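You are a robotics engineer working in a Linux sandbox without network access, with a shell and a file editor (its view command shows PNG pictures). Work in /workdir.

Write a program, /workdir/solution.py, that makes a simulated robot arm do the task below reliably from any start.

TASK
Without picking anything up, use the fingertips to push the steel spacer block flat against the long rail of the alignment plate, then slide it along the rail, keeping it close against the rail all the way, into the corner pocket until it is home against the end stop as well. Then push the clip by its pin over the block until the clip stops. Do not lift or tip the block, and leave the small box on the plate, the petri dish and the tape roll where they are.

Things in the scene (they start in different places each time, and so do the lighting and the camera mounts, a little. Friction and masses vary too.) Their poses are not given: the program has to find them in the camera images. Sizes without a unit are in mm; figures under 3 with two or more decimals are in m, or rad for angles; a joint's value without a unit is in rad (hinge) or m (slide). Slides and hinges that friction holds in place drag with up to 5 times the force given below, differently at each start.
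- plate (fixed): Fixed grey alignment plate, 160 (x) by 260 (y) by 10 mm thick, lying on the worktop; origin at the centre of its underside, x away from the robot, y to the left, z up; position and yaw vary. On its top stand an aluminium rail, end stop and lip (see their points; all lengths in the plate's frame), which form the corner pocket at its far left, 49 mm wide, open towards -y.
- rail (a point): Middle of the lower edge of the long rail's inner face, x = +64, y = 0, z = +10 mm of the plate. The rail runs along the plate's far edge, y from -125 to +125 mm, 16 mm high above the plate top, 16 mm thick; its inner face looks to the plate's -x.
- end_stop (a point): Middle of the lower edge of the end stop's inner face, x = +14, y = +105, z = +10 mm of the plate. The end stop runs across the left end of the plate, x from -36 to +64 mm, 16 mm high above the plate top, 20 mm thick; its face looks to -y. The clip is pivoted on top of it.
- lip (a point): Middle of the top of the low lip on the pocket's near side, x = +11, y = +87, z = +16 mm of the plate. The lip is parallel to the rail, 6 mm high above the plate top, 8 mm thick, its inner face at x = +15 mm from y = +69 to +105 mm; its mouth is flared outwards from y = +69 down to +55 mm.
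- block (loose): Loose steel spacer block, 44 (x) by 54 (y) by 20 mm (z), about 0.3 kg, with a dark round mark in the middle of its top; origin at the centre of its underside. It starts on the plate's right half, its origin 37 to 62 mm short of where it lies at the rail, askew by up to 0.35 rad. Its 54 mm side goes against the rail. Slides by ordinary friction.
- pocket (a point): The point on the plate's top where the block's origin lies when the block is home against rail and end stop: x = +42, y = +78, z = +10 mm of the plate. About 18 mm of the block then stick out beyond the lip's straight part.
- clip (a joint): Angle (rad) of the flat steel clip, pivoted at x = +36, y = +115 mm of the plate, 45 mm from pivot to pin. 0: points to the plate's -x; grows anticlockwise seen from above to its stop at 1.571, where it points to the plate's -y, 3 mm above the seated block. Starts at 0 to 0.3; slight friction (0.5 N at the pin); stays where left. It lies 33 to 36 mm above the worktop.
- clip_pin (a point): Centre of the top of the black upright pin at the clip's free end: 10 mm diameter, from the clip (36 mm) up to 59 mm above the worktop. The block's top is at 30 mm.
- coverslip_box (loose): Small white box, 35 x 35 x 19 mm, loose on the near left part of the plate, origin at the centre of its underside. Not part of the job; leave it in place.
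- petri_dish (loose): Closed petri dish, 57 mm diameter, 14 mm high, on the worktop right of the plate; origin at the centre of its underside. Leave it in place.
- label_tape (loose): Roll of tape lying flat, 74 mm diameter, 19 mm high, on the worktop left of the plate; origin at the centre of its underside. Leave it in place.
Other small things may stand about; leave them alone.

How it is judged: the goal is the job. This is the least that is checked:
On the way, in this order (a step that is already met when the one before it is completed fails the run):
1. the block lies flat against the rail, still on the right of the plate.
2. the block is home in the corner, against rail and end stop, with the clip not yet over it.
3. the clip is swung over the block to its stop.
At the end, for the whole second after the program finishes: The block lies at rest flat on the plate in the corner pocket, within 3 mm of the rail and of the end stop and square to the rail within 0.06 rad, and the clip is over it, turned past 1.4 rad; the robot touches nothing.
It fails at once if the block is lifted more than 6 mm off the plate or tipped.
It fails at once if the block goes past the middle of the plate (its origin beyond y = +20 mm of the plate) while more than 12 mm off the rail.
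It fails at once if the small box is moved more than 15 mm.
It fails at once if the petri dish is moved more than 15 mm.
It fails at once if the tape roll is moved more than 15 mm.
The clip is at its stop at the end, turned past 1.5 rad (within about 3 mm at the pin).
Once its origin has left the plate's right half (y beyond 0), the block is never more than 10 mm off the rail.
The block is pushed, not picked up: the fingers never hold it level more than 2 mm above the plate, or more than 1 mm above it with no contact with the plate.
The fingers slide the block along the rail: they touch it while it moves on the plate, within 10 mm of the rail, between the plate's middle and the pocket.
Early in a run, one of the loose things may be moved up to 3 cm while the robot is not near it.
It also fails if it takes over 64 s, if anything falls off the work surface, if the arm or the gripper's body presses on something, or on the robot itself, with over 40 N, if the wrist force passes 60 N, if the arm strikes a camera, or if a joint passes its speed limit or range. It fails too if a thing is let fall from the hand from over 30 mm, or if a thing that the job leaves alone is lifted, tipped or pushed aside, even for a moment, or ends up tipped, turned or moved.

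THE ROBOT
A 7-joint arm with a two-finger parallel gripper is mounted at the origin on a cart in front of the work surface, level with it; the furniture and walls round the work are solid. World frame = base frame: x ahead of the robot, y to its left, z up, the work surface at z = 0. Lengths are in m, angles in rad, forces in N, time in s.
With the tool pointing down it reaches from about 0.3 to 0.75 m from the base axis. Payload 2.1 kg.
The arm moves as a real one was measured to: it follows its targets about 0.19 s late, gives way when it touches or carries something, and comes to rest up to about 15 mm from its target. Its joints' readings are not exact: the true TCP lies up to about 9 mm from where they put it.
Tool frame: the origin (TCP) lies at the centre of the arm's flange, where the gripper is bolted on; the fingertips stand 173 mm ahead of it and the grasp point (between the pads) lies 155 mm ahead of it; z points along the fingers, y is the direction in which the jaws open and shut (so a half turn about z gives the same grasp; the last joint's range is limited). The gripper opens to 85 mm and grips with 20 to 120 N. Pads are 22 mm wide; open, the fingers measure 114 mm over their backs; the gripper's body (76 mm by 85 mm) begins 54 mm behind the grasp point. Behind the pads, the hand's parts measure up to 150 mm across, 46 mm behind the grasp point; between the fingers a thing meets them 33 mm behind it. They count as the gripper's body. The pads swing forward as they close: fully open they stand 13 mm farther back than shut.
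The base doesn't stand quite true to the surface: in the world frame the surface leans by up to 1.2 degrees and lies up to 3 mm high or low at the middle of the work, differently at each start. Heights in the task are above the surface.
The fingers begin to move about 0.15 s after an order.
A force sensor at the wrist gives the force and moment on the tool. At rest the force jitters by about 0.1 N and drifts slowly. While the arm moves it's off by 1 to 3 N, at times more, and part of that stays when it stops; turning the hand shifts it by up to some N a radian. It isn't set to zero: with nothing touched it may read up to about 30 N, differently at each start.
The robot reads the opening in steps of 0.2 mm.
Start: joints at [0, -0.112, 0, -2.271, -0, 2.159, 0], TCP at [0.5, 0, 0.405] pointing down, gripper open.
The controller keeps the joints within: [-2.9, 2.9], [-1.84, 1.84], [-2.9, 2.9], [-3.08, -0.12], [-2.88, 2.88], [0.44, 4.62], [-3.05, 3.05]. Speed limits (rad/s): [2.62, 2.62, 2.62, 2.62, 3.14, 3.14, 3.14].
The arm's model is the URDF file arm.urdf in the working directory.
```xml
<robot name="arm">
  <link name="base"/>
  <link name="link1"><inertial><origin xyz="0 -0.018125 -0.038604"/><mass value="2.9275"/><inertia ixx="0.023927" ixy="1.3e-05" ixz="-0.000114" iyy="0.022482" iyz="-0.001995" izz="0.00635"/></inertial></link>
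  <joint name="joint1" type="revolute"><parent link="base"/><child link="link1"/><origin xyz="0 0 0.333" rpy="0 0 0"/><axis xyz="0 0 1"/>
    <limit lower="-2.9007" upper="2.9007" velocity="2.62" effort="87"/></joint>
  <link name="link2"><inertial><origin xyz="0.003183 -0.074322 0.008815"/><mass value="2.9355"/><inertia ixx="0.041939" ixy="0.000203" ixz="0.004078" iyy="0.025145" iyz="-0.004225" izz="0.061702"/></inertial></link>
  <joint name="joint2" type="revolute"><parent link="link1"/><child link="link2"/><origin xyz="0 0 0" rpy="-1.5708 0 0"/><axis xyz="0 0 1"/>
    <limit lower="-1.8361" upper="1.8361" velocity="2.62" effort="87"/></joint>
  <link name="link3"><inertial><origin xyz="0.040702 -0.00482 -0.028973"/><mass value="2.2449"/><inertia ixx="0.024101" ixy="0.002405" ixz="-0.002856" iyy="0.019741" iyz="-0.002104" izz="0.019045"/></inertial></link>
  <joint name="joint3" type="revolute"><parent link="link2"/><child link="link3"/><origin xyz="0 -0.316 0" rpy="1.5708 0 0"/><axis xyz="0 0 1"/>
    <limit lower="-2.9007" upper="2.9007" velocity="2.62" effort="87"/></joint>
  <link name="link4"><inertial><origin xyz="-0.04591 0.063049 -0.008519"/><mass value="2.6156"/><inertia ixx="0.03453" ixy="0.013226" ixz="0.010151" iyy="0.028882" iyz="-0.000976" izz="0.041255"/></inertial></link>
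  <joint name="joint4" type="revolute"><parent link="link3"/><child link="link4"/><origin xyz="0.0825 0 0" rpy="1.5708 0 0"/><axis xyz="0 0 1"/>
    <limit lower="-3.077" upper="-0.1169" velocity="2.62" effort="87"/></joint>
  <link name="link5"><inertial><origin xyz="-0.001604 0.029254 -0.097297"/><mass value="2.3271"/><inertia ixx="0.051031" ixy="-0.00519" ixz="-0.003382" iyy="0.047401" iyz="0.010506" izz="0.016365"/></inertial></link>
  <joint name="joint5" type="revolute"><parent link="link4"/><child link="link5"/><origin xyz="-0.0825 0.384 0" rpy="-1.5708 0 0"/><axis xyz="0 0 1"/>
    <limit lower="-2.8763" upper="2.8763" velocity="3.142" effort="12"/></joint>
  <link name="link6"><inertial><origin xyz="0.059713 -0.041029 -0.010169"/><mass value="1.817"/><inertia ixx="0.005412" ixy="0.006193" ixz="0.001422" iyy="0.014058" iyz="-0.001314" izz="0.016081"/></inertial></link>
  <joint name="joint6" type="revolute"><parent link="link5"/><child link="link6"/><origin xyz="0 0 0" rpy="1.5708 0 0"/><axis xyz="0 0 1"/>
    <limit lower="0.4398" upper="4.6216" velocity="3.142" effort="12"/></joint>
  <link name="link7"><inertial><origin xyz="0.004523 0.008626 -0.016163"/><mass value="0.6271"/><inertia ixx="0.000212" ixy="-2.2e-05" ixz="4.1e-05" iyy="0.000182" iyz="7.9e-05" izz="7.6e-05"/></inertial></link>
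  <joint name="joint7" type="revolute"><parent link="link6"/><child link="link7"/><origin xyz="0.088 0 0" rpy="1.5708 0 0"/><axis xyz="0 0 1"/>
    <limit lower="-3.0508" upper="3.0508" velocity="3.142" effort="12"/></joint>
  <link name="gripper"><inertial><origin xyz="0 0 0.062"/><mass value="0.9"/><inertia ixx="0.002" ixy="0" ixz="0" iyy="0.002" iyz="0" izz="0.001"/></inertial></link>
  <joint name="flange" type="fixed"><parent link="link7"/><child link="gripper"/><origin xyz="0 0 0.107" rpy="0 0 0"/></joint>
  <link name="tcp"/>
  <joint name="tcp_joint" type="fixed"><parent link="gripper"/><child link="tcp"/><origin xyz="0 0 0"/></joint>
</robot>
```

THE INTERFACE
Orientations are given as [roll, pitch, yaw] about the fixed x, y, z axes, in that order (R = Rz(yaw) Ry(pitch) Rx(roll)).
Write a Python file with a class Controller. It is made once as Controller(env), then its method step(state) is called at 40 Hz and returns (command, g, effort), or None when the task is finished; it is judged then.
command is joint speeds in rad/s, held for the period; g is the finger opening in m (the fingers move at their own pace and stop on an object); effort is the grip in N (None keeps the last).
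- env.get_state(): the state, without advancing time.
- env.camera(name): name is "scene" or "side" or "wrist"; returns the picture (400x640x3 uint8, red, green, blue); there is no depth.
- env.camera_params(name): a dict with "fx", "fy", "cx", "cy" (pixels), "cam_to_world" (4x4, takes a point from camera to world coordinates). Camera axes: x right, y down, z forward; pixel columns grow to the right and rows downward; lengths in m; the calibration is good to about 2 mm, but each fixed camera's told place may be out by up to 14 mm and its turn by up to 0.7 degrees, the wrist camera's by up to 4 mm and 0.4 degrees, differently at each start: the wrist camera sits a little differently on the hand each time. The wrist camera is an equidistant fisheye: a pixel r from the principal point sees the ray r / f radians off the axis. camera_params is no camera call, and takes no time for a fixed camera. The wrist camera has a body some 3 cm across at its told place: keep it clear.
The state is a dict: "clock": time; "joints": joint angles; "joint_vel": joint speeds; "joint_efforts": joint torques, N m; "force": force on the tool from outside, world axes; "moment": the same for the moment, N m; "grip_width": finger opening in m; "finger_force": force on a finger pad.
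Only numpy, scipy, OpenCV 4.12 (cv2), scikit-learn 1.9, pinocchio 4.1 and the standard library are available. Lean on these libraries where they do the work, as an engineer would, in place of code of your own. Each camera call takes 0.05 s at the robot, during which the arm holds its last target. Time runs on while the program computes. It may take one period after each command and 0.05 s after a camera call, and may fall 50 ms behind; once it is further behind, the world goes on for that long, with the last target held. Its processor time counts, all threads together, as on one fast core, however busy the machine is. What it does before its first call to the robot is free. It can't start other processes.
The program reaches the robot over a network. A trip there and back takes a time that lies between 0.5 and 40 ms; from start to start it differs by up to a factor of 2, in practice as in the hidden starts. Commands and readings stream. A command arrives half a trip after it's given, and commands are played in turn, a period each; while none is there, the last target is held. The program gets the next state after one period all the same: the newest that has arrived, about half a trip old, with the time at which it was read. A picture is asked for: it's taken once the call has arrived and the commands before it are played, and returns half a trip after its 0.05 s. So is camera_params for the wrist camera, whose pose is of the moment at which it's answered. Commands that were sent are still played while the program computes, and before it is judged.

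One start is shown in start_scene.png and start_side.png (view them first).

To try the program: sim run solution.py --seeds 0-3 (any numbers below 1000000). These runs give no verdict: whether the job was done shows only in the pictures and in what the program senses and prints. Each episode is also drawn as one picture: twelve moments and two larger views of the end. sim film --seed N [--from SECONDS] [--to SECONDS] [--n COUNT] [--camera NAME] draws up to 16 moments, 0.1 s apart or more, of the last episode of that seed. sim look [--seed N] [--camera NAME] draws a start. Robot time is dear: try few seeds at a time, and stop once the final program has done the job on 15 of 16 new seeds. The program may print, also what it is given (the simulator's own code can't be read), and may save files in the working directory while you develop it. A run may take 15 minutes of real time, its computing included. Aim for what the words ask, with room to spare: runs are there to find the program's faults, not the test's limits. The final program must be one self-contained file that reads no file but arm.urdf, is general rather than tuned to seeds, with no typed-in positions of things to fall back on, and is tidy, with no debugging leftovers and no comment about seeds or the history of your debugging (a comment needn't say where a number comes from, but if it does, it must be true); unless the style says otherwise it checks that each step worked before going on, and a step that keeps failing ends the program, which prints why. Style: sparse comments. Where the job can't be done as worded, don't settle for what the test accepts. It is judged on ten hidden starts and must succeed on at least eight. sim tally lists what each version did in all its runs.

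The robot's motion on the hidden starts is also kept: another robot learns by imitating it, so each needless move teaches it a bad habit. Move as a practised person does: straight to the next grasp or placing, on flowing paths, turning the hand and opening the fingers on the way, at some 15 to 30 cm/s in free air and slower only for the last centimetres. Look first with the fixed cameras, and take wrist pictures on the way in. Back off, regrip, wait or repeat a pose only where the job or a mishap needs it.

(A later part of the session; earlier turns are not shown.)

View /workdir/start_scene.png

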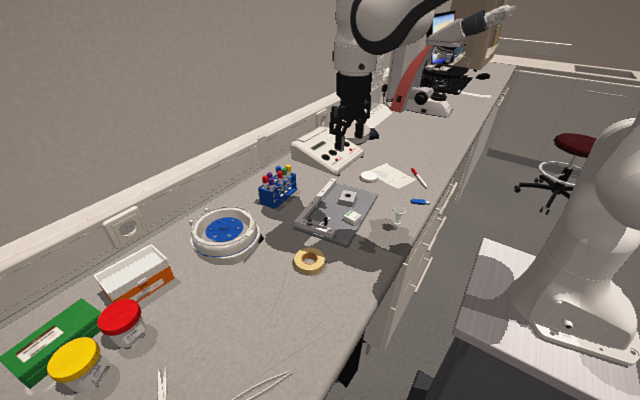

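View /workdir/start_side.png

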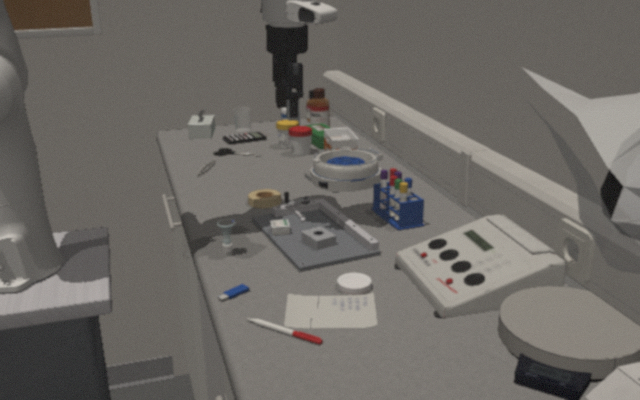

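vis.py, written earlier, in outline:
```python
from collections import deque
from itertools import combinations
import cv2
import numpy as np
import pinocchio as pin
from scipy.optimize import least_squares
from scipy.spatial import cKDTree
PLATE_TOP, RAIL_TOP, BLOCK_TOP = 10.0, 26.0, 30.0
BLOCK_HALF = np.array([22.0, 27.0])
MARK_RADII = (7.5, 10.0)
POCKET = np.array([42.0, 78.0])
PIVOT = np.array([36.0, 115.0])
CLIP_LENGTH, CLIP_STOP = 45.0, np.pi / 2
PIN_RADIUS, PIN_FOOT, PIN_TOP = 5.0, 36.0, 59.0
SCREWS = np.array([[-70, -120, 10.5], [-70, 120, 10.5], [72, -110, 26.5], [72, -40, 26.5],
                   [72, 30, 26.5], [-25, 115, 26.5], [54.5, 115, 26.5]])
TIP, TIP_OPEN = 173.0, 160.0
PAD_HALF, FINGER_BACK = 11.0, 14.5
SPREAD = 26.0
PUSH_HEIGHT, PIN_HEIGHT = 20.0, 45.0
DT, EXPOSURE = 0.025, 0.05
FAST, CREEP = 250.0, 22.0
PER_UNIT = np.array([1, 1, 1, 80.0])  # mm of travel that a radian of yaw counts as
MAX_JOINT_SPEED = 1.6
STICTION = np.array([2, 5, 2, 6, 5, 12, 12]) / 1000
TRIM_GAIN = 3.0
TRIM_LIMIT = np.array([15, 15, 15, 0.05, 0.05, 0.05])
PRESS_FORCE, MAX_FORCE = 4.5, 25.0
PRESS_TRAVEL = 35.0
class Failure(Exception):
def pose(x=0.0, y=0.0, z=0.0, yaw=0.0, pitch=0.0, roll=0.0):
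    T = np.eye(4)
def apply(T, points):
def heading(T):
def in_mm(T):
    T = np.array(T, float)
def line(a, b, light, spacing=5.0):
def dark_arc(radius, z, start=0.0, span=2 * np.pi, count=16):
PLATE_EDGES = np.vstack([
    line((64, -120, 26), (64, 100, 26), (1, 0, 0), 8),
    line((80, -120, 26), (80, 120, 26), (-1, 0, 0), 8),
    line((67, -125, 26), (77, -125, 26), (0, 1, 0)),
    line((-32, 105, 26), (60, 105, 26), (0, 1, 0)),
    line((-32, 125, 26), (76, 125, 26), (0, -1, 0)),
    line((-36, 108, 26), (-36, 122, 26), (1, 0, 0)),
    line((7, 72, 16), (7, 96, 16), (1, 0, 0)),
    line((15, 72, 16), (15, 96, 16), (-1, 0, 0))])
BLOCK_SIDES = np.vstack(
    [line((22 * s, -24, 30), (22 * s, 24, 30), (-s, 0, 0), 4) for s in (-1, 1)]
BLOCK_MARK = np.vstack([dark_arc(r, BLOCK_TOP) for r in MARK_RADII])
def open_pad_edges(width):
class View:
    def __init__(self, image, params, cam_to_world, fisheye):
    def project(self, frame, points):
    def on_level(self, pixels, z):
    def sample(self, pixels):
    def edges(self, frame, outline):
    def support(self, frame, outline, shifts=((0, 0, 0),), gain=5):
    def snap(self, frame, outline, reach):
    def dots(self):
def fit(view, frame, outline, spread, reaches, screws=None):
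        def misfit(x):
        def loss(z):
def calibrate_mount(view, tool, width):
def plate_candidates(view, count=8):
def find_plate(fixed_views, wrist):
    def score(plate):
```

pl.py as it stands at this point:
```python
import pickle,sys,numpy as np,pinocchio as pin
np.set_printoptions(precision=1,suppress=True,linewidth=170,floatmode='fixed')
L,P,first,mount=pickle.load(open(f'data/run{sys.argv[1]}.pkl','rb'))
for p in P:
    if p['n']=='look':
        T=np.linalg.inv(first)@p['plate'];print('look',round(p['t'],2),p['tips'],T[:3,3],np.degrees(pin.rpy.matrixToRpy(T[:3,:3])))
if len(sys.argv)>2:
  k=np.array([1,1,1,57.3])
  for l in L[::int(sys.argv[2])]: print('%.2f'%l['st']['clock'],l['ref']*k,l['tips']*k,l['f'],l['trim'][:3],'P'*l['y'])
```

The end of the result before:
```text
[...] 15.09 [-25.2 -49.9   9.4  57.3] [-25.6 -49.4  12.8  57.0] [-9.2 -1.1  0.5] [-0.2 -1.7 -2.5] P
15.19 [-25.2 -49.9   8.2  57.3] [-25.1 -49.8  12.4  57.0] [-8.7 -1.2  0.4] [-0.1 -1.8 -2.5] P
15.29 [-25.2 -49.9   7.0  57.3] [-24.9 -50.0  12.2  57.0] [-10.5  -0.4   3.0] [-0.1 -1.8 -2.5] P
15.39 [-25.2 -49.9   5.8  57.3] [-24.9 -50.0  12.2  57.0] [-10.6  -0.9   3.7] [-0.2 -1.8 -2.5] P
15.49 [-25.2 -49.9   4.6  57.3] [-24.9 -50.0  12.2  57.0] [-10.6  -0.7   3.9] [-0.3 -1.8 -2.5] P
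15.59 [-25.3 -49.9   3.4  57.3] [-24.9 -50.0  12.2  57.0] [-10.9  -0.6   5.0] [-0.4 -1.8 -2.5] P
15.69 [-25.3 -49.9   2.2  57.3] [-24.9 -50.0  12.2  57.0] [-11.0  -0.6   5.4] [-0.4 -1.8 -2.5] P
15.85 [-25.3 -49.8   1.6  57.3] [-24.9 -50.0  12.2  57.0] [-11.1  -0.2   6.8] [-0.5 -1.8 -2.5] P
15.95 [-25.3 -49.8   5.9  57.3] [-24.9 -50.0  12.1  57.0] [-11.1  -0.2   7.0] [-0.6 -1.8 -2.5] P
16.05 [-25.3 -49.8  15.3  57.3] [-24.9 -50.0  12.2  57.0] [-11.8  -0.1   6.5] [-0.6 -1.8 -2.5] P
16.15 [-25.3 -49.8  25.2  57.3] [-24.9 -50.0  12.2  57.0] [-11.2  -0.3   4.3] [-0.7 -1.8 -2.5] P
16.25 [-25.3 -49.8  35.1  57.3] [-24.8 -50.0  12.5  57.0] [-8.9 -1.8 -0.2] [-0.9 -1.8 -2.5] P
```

```bash
cd /workdir; cat > sh.py <<'E'
import pickle,sys,numpy as np,cv2
from vis import *
L,P,first,mount=pickle.load(open(f'data/run{sys.argv[1]}.pkl','rb'))
o=[]
for p in P:
    if p['n']!='look': continue
    v=View.__new__(View);v.__dict__=p['v']
    im=cv2.cvtColor(v.grey.astype('u1'),cv2.COLOR_GRAY2BGR)
    for u in v.project(p['plate'],np.vstack([PLATE_EDGES[:,0],SCREWS])): cv2.circle(im,tuple(np.round(u).astype(int).tolist()),1,(0,0,255),-1)
    b=find_block(v,p['plate'],p['block'],15)
    if b is not None:
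        for u in v.project(p['plate']@pose(b[0],b[1],0,b[2]),np.vstack([BLOCK_SIDES,BLOCK_MARK])[:,0]): cv2.circle(im,tuple(np.round(u).astype(int).tolist()),1,(0,255,0),-1)
    cv2.putText(im,'%.1f'%p['t'],(5,20),0,.7,(0,255,255),2);o.append(im)
while len(o)%3:o.append(o[0]*0)
cv2.imwrite('m.png',np.vstack([np.hstack(o[i:i+3]) for i in range(0,len(o),3)]))
E
python3 sh.py 0
```

View /workdir/m.png

View /workdir/pics/film_9_0.png

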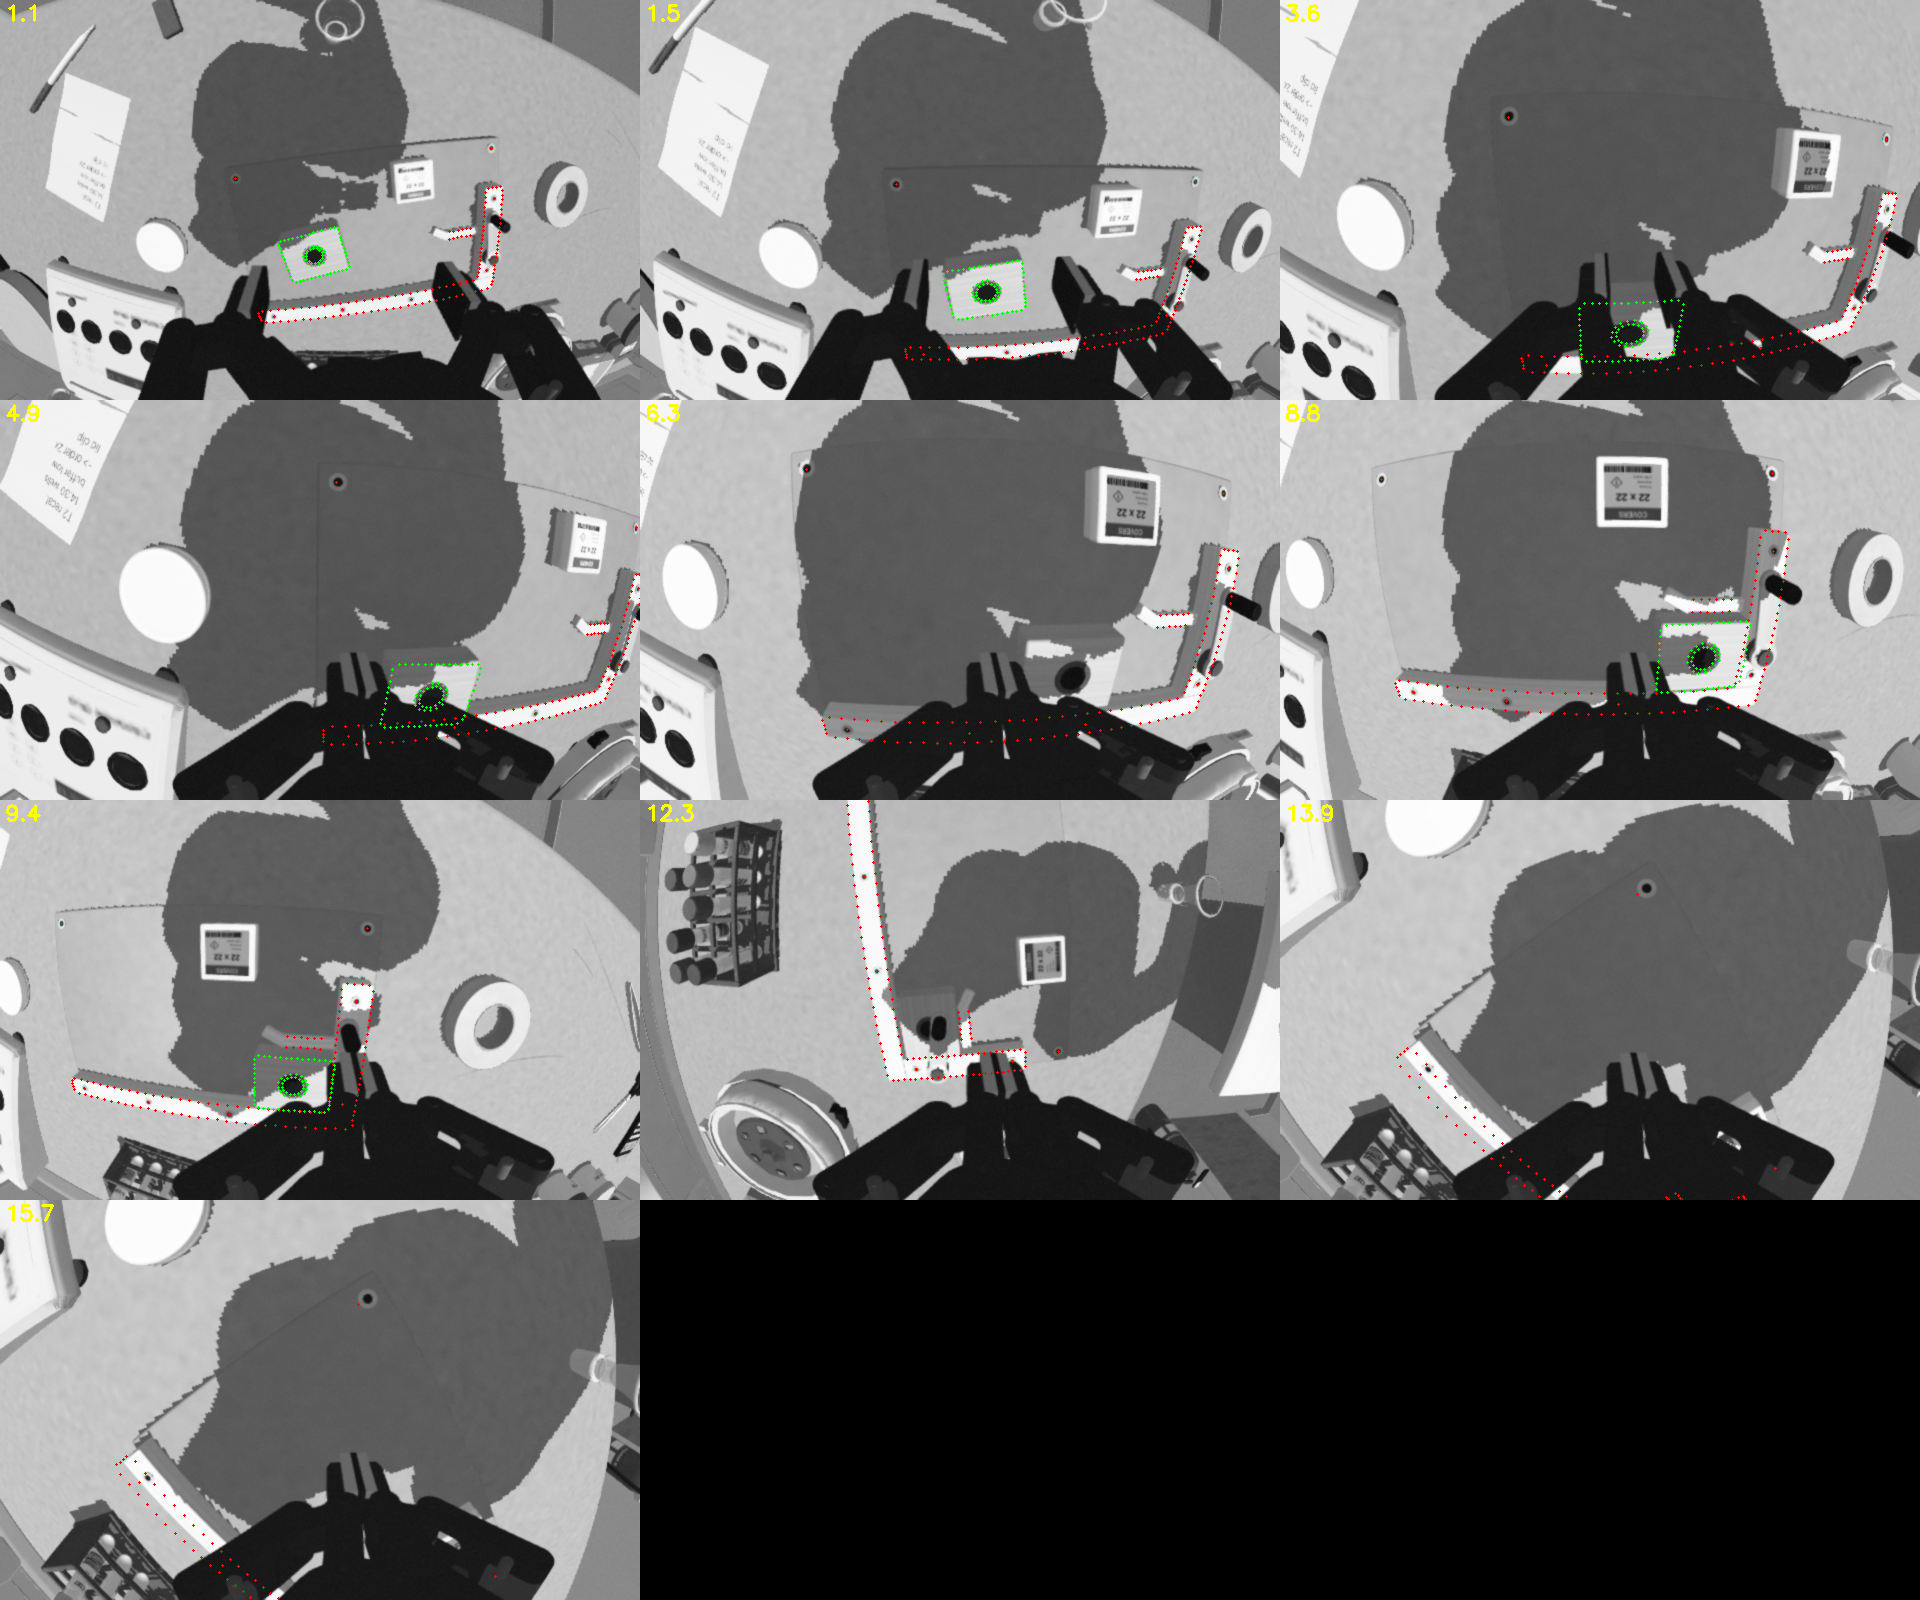

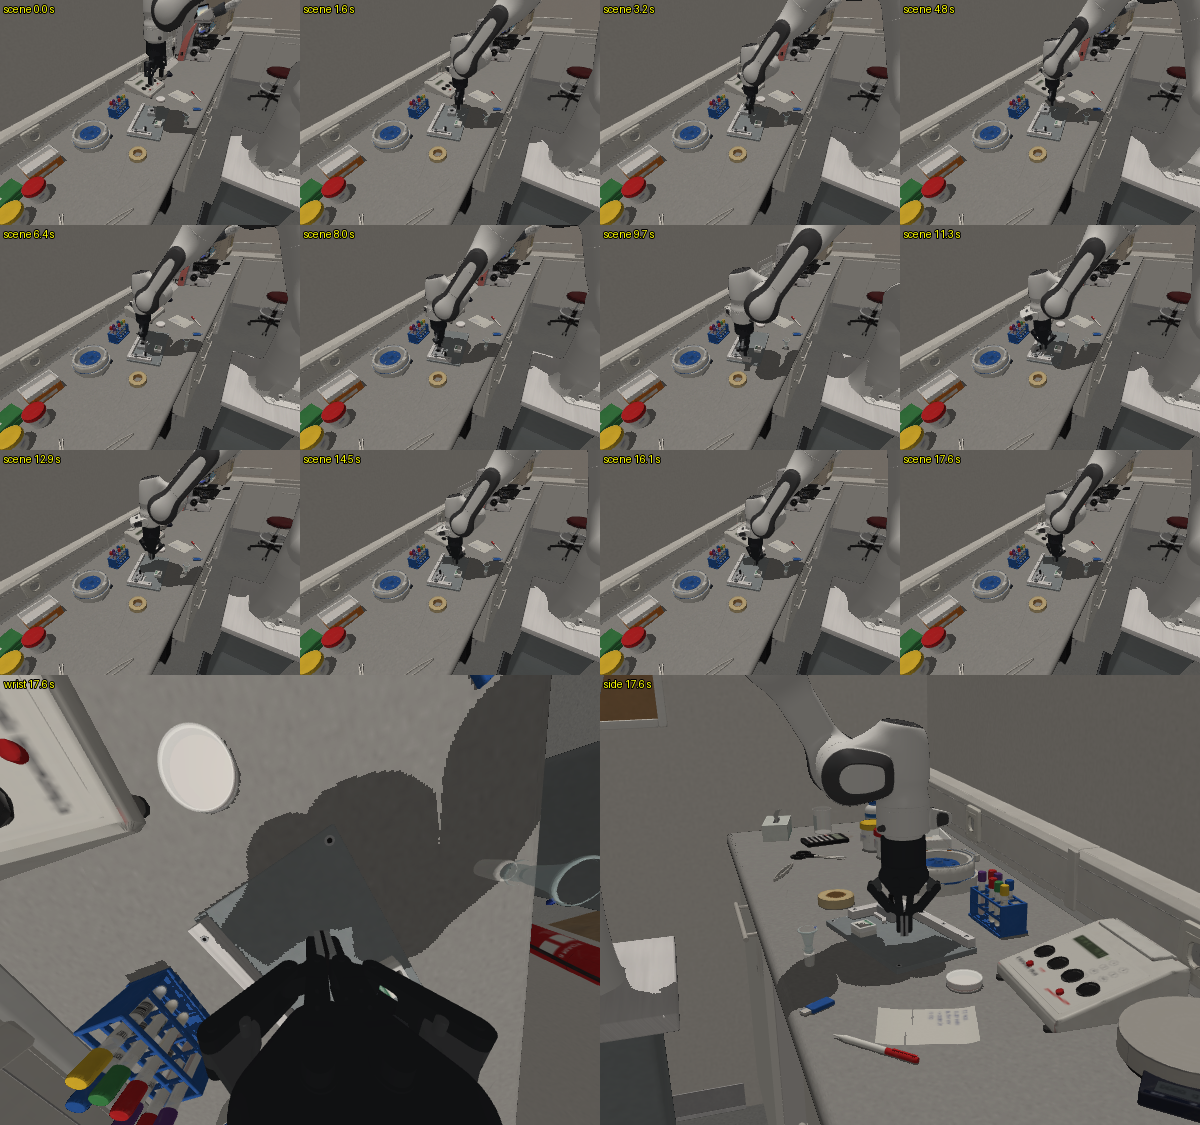

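```bash
cd /workdir; cat > idn.py <<'E'
import pickle,sys,numpy as np,pinocchio as pin
from scipy.signal import savgol_filter
np.set_printoptions(precision=2,suppress=True,linewidth=170)
m=pin.buildModelFromUrdf('arm.urdf');d=m.createData();f=m.getFrameId('tcp')
L,P,first,mount=pickle.load(open(f'data/run0.pkl','rb'));L=L[:-1]
t=np.array([l['st']['clock'] for l in L]);q=np.array([l['st']['joints'] for l in L]);v=np.array([l['st']['joint_vel'] for l in L]);tau=np.array([l['st']['joint_efforts'] for l in L])
qt=q[0]+np.cumsum([l['cmd'] for l in L],0)*.025
ok=np.ones(len(t),bool)
for i in np.nonzero(np.diff(t)>.04)[0]: ok[max(0,i-1):i+4]=False
ok&=~np.array([l['y'] for l in L])
g=np.array([pin.computeGeneralizedGravity(m,d,x).copy() for x in q]);u=tau-g
J=np.array([pin.computeFrameJacobian(m,d,x,f,pin.LOCAL_WORLD_ALIGNED).copy() for x in q])
A=np.einsum('nki,nkj->nij',J[:,:3],J[:,:3]);B=np.einsum('nki,nkj->nij',J[:,3:],J[:,3:])
mv=lambda M,x:np.einsum('nij,nj->ni',M,x);dg=lambda x:x[:,:,None]*np.eye(7)
n=np.arange(len(t))
for dl in(0.5,1,1.5,2,2.5,3,4):
    e=np.stack([np.interp(n-dl,n,qt[:,j]) for j in range(7)],1)-q
    X=np.concatenate([dg(e),mv(A,e)[...,None],mv(B,e)[...,None],-dg(v),-mv(A,v)[...,None],-mv(B,v)[...,None],dg(e*0+1)],2)[ok]
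    c,*_=np.linalg.lstsq(X.reshape(-1,X.shape[2]),u[ok].ravel(),rcond=None)
    print(dl,(X@c-u[ok]).std(0),u[ok].std(0),'\n  K',c[:9],'D',c[9:18],c[18:])
a=np.gradient(v,t+n*1e-9,axis=0);r=tau-np.array([pin.rnea(m,d,*x).copy() for x in zip(q,v,a)])
for j in range(7):
    k=ok&(abs(v[:,j])>.01);X=np.c_[np.sign(v[:,j]),v[:,j],a[:,j],n*0+1][k]
    c=np.linalg.lstsq(X,r[k,j],rcond=None)[0];print(j,k.sum(),c,(X@c-r[k,j]).std())
E
python3 idn.py
```

```text
0.5 [0.38 0.58 0.43 0.49 0.22 0.32 0.2 ] [1.39 1.66 1.24 1.16 0.67 0.67 0.36] 
  K [ 27.41  24.61  25.43  14.18  27.91  15.86   5.51 177.07   6.75] D [ 4.61  6.32  3.63  1.5   2.55  1.34  0.84 21.31  1.48] [-0.41  0.22 -0.26 -0.37  0.04 -0.12  0.03]
1 [0.35 0.53 0.39 0.45 0.19 0.28 0.19] [1.39 1.66 1.24 1.16 0.67 0.67 0.36] 
  K [ 28.99  25.81  28.65  15.89  29.2   17.18   6.22 197.26   8.06] D [ 4.9   6.64  4.16  2.15  3.    1.53  0.95 23.    1.67] [-0.41  0.24 -0.26 -0.36  0.03 -0.12  0.03]
1.5 [0.32 0.46 0.35 0.4  0.17 0.24 0.17] [1.39 1.66 1.24 1.16 0.67 0.67 0.36] 
  K [ 30.56  26.82  32.06  17.81  30.42  18.49   6.91 220.96   9.63] D [ 5.14  6.89  4.66  2.85  3.41  1.68  1.05 24.8   1.88] [-0.41  0.25 -0.26 -0.34  0.02 -0.11  0.02]
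2 [0.27 0.39 0.3  0.34 0.14 0.2  0.15] [1.39 1.66 1.24 1.16 0.67 0.67 0.36] 
  K [ 32.33  27.67  35.93  19.84  31.53  19.71   7.62 249.09  11.4 ] D [ 5.4   7.1   5.17  3.58  3.71  1.79  1.13 26.89  2.09] [-0.4   0.27 -0.26 -0.33  0.01 -0.11  0.01]
2.5 [0.23 0.31 0.25 0.27 0.11 0.15 0.12] [1.39 1.66 1.24 1.16 0.67 0.67 0.36] 
  K [ 33.98  28.23  39.79  21.92  32.5   20.89   8.26 281.81  13.23] D [ 5.58  7.23  5.58  4.29  3.91  1.85  1.19 29.06  2.26] [-0.4   0.29 -0.27 -0.31  0.01 -0.11  0.  ]
3 [0.17 0.22 0.18 0.19 0.07 0.1  0.09] [1.39 1.66 1.24 1.16 0.67 0.67 0.36] 
  K [ 35.78  28.5   43.81  23.79  33.32  21.99   8.81 320.51  14.85] D [ 5.73  7.28  5.9   4.94  3.98  1.87  1.23 31.59  2.33] [-0.4   0.31 -0.27 -0.3   0.   -0.1  -0.01]
4 [0.06 0.04 0.04 0.04 0.02 0.02 0.02] [1.39 1.66 1.24 1.16 0.67 0.67 0.36] 
  K [ 38.2   28.25  50.83  25.53  34.73  24.76   9.63 413.8   15.66] D [ 5.55  7.14  5.92  5.58  3.81  1.87  1.21 36.65  1.98] [-0.4   0.36 -0.29 -0.27 -0.   -0.1  -0.02]
0 260 [ 0.73  1.84  0.32 -0.3 ] 0.20555047553061043
1 285 [ 1.25 -0.34  0.08  0.02] 0.20113022819626786
2 242 [ 0.65 -0.12  0.06 -0.48] 0.3007105825437345
3 270 [ 0.71  1.02  0.1  -0.57] 0.2881327879216627
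4 147 [ 0.89 -0.02  0.04  0.01] 0.06984228290369443
5 233 [ 0.76 -0.12  0.06 -0.18] 0.19133741554495343
6 306 [0.34 0.08 0.04 0.01] 0.018698728812753834
```

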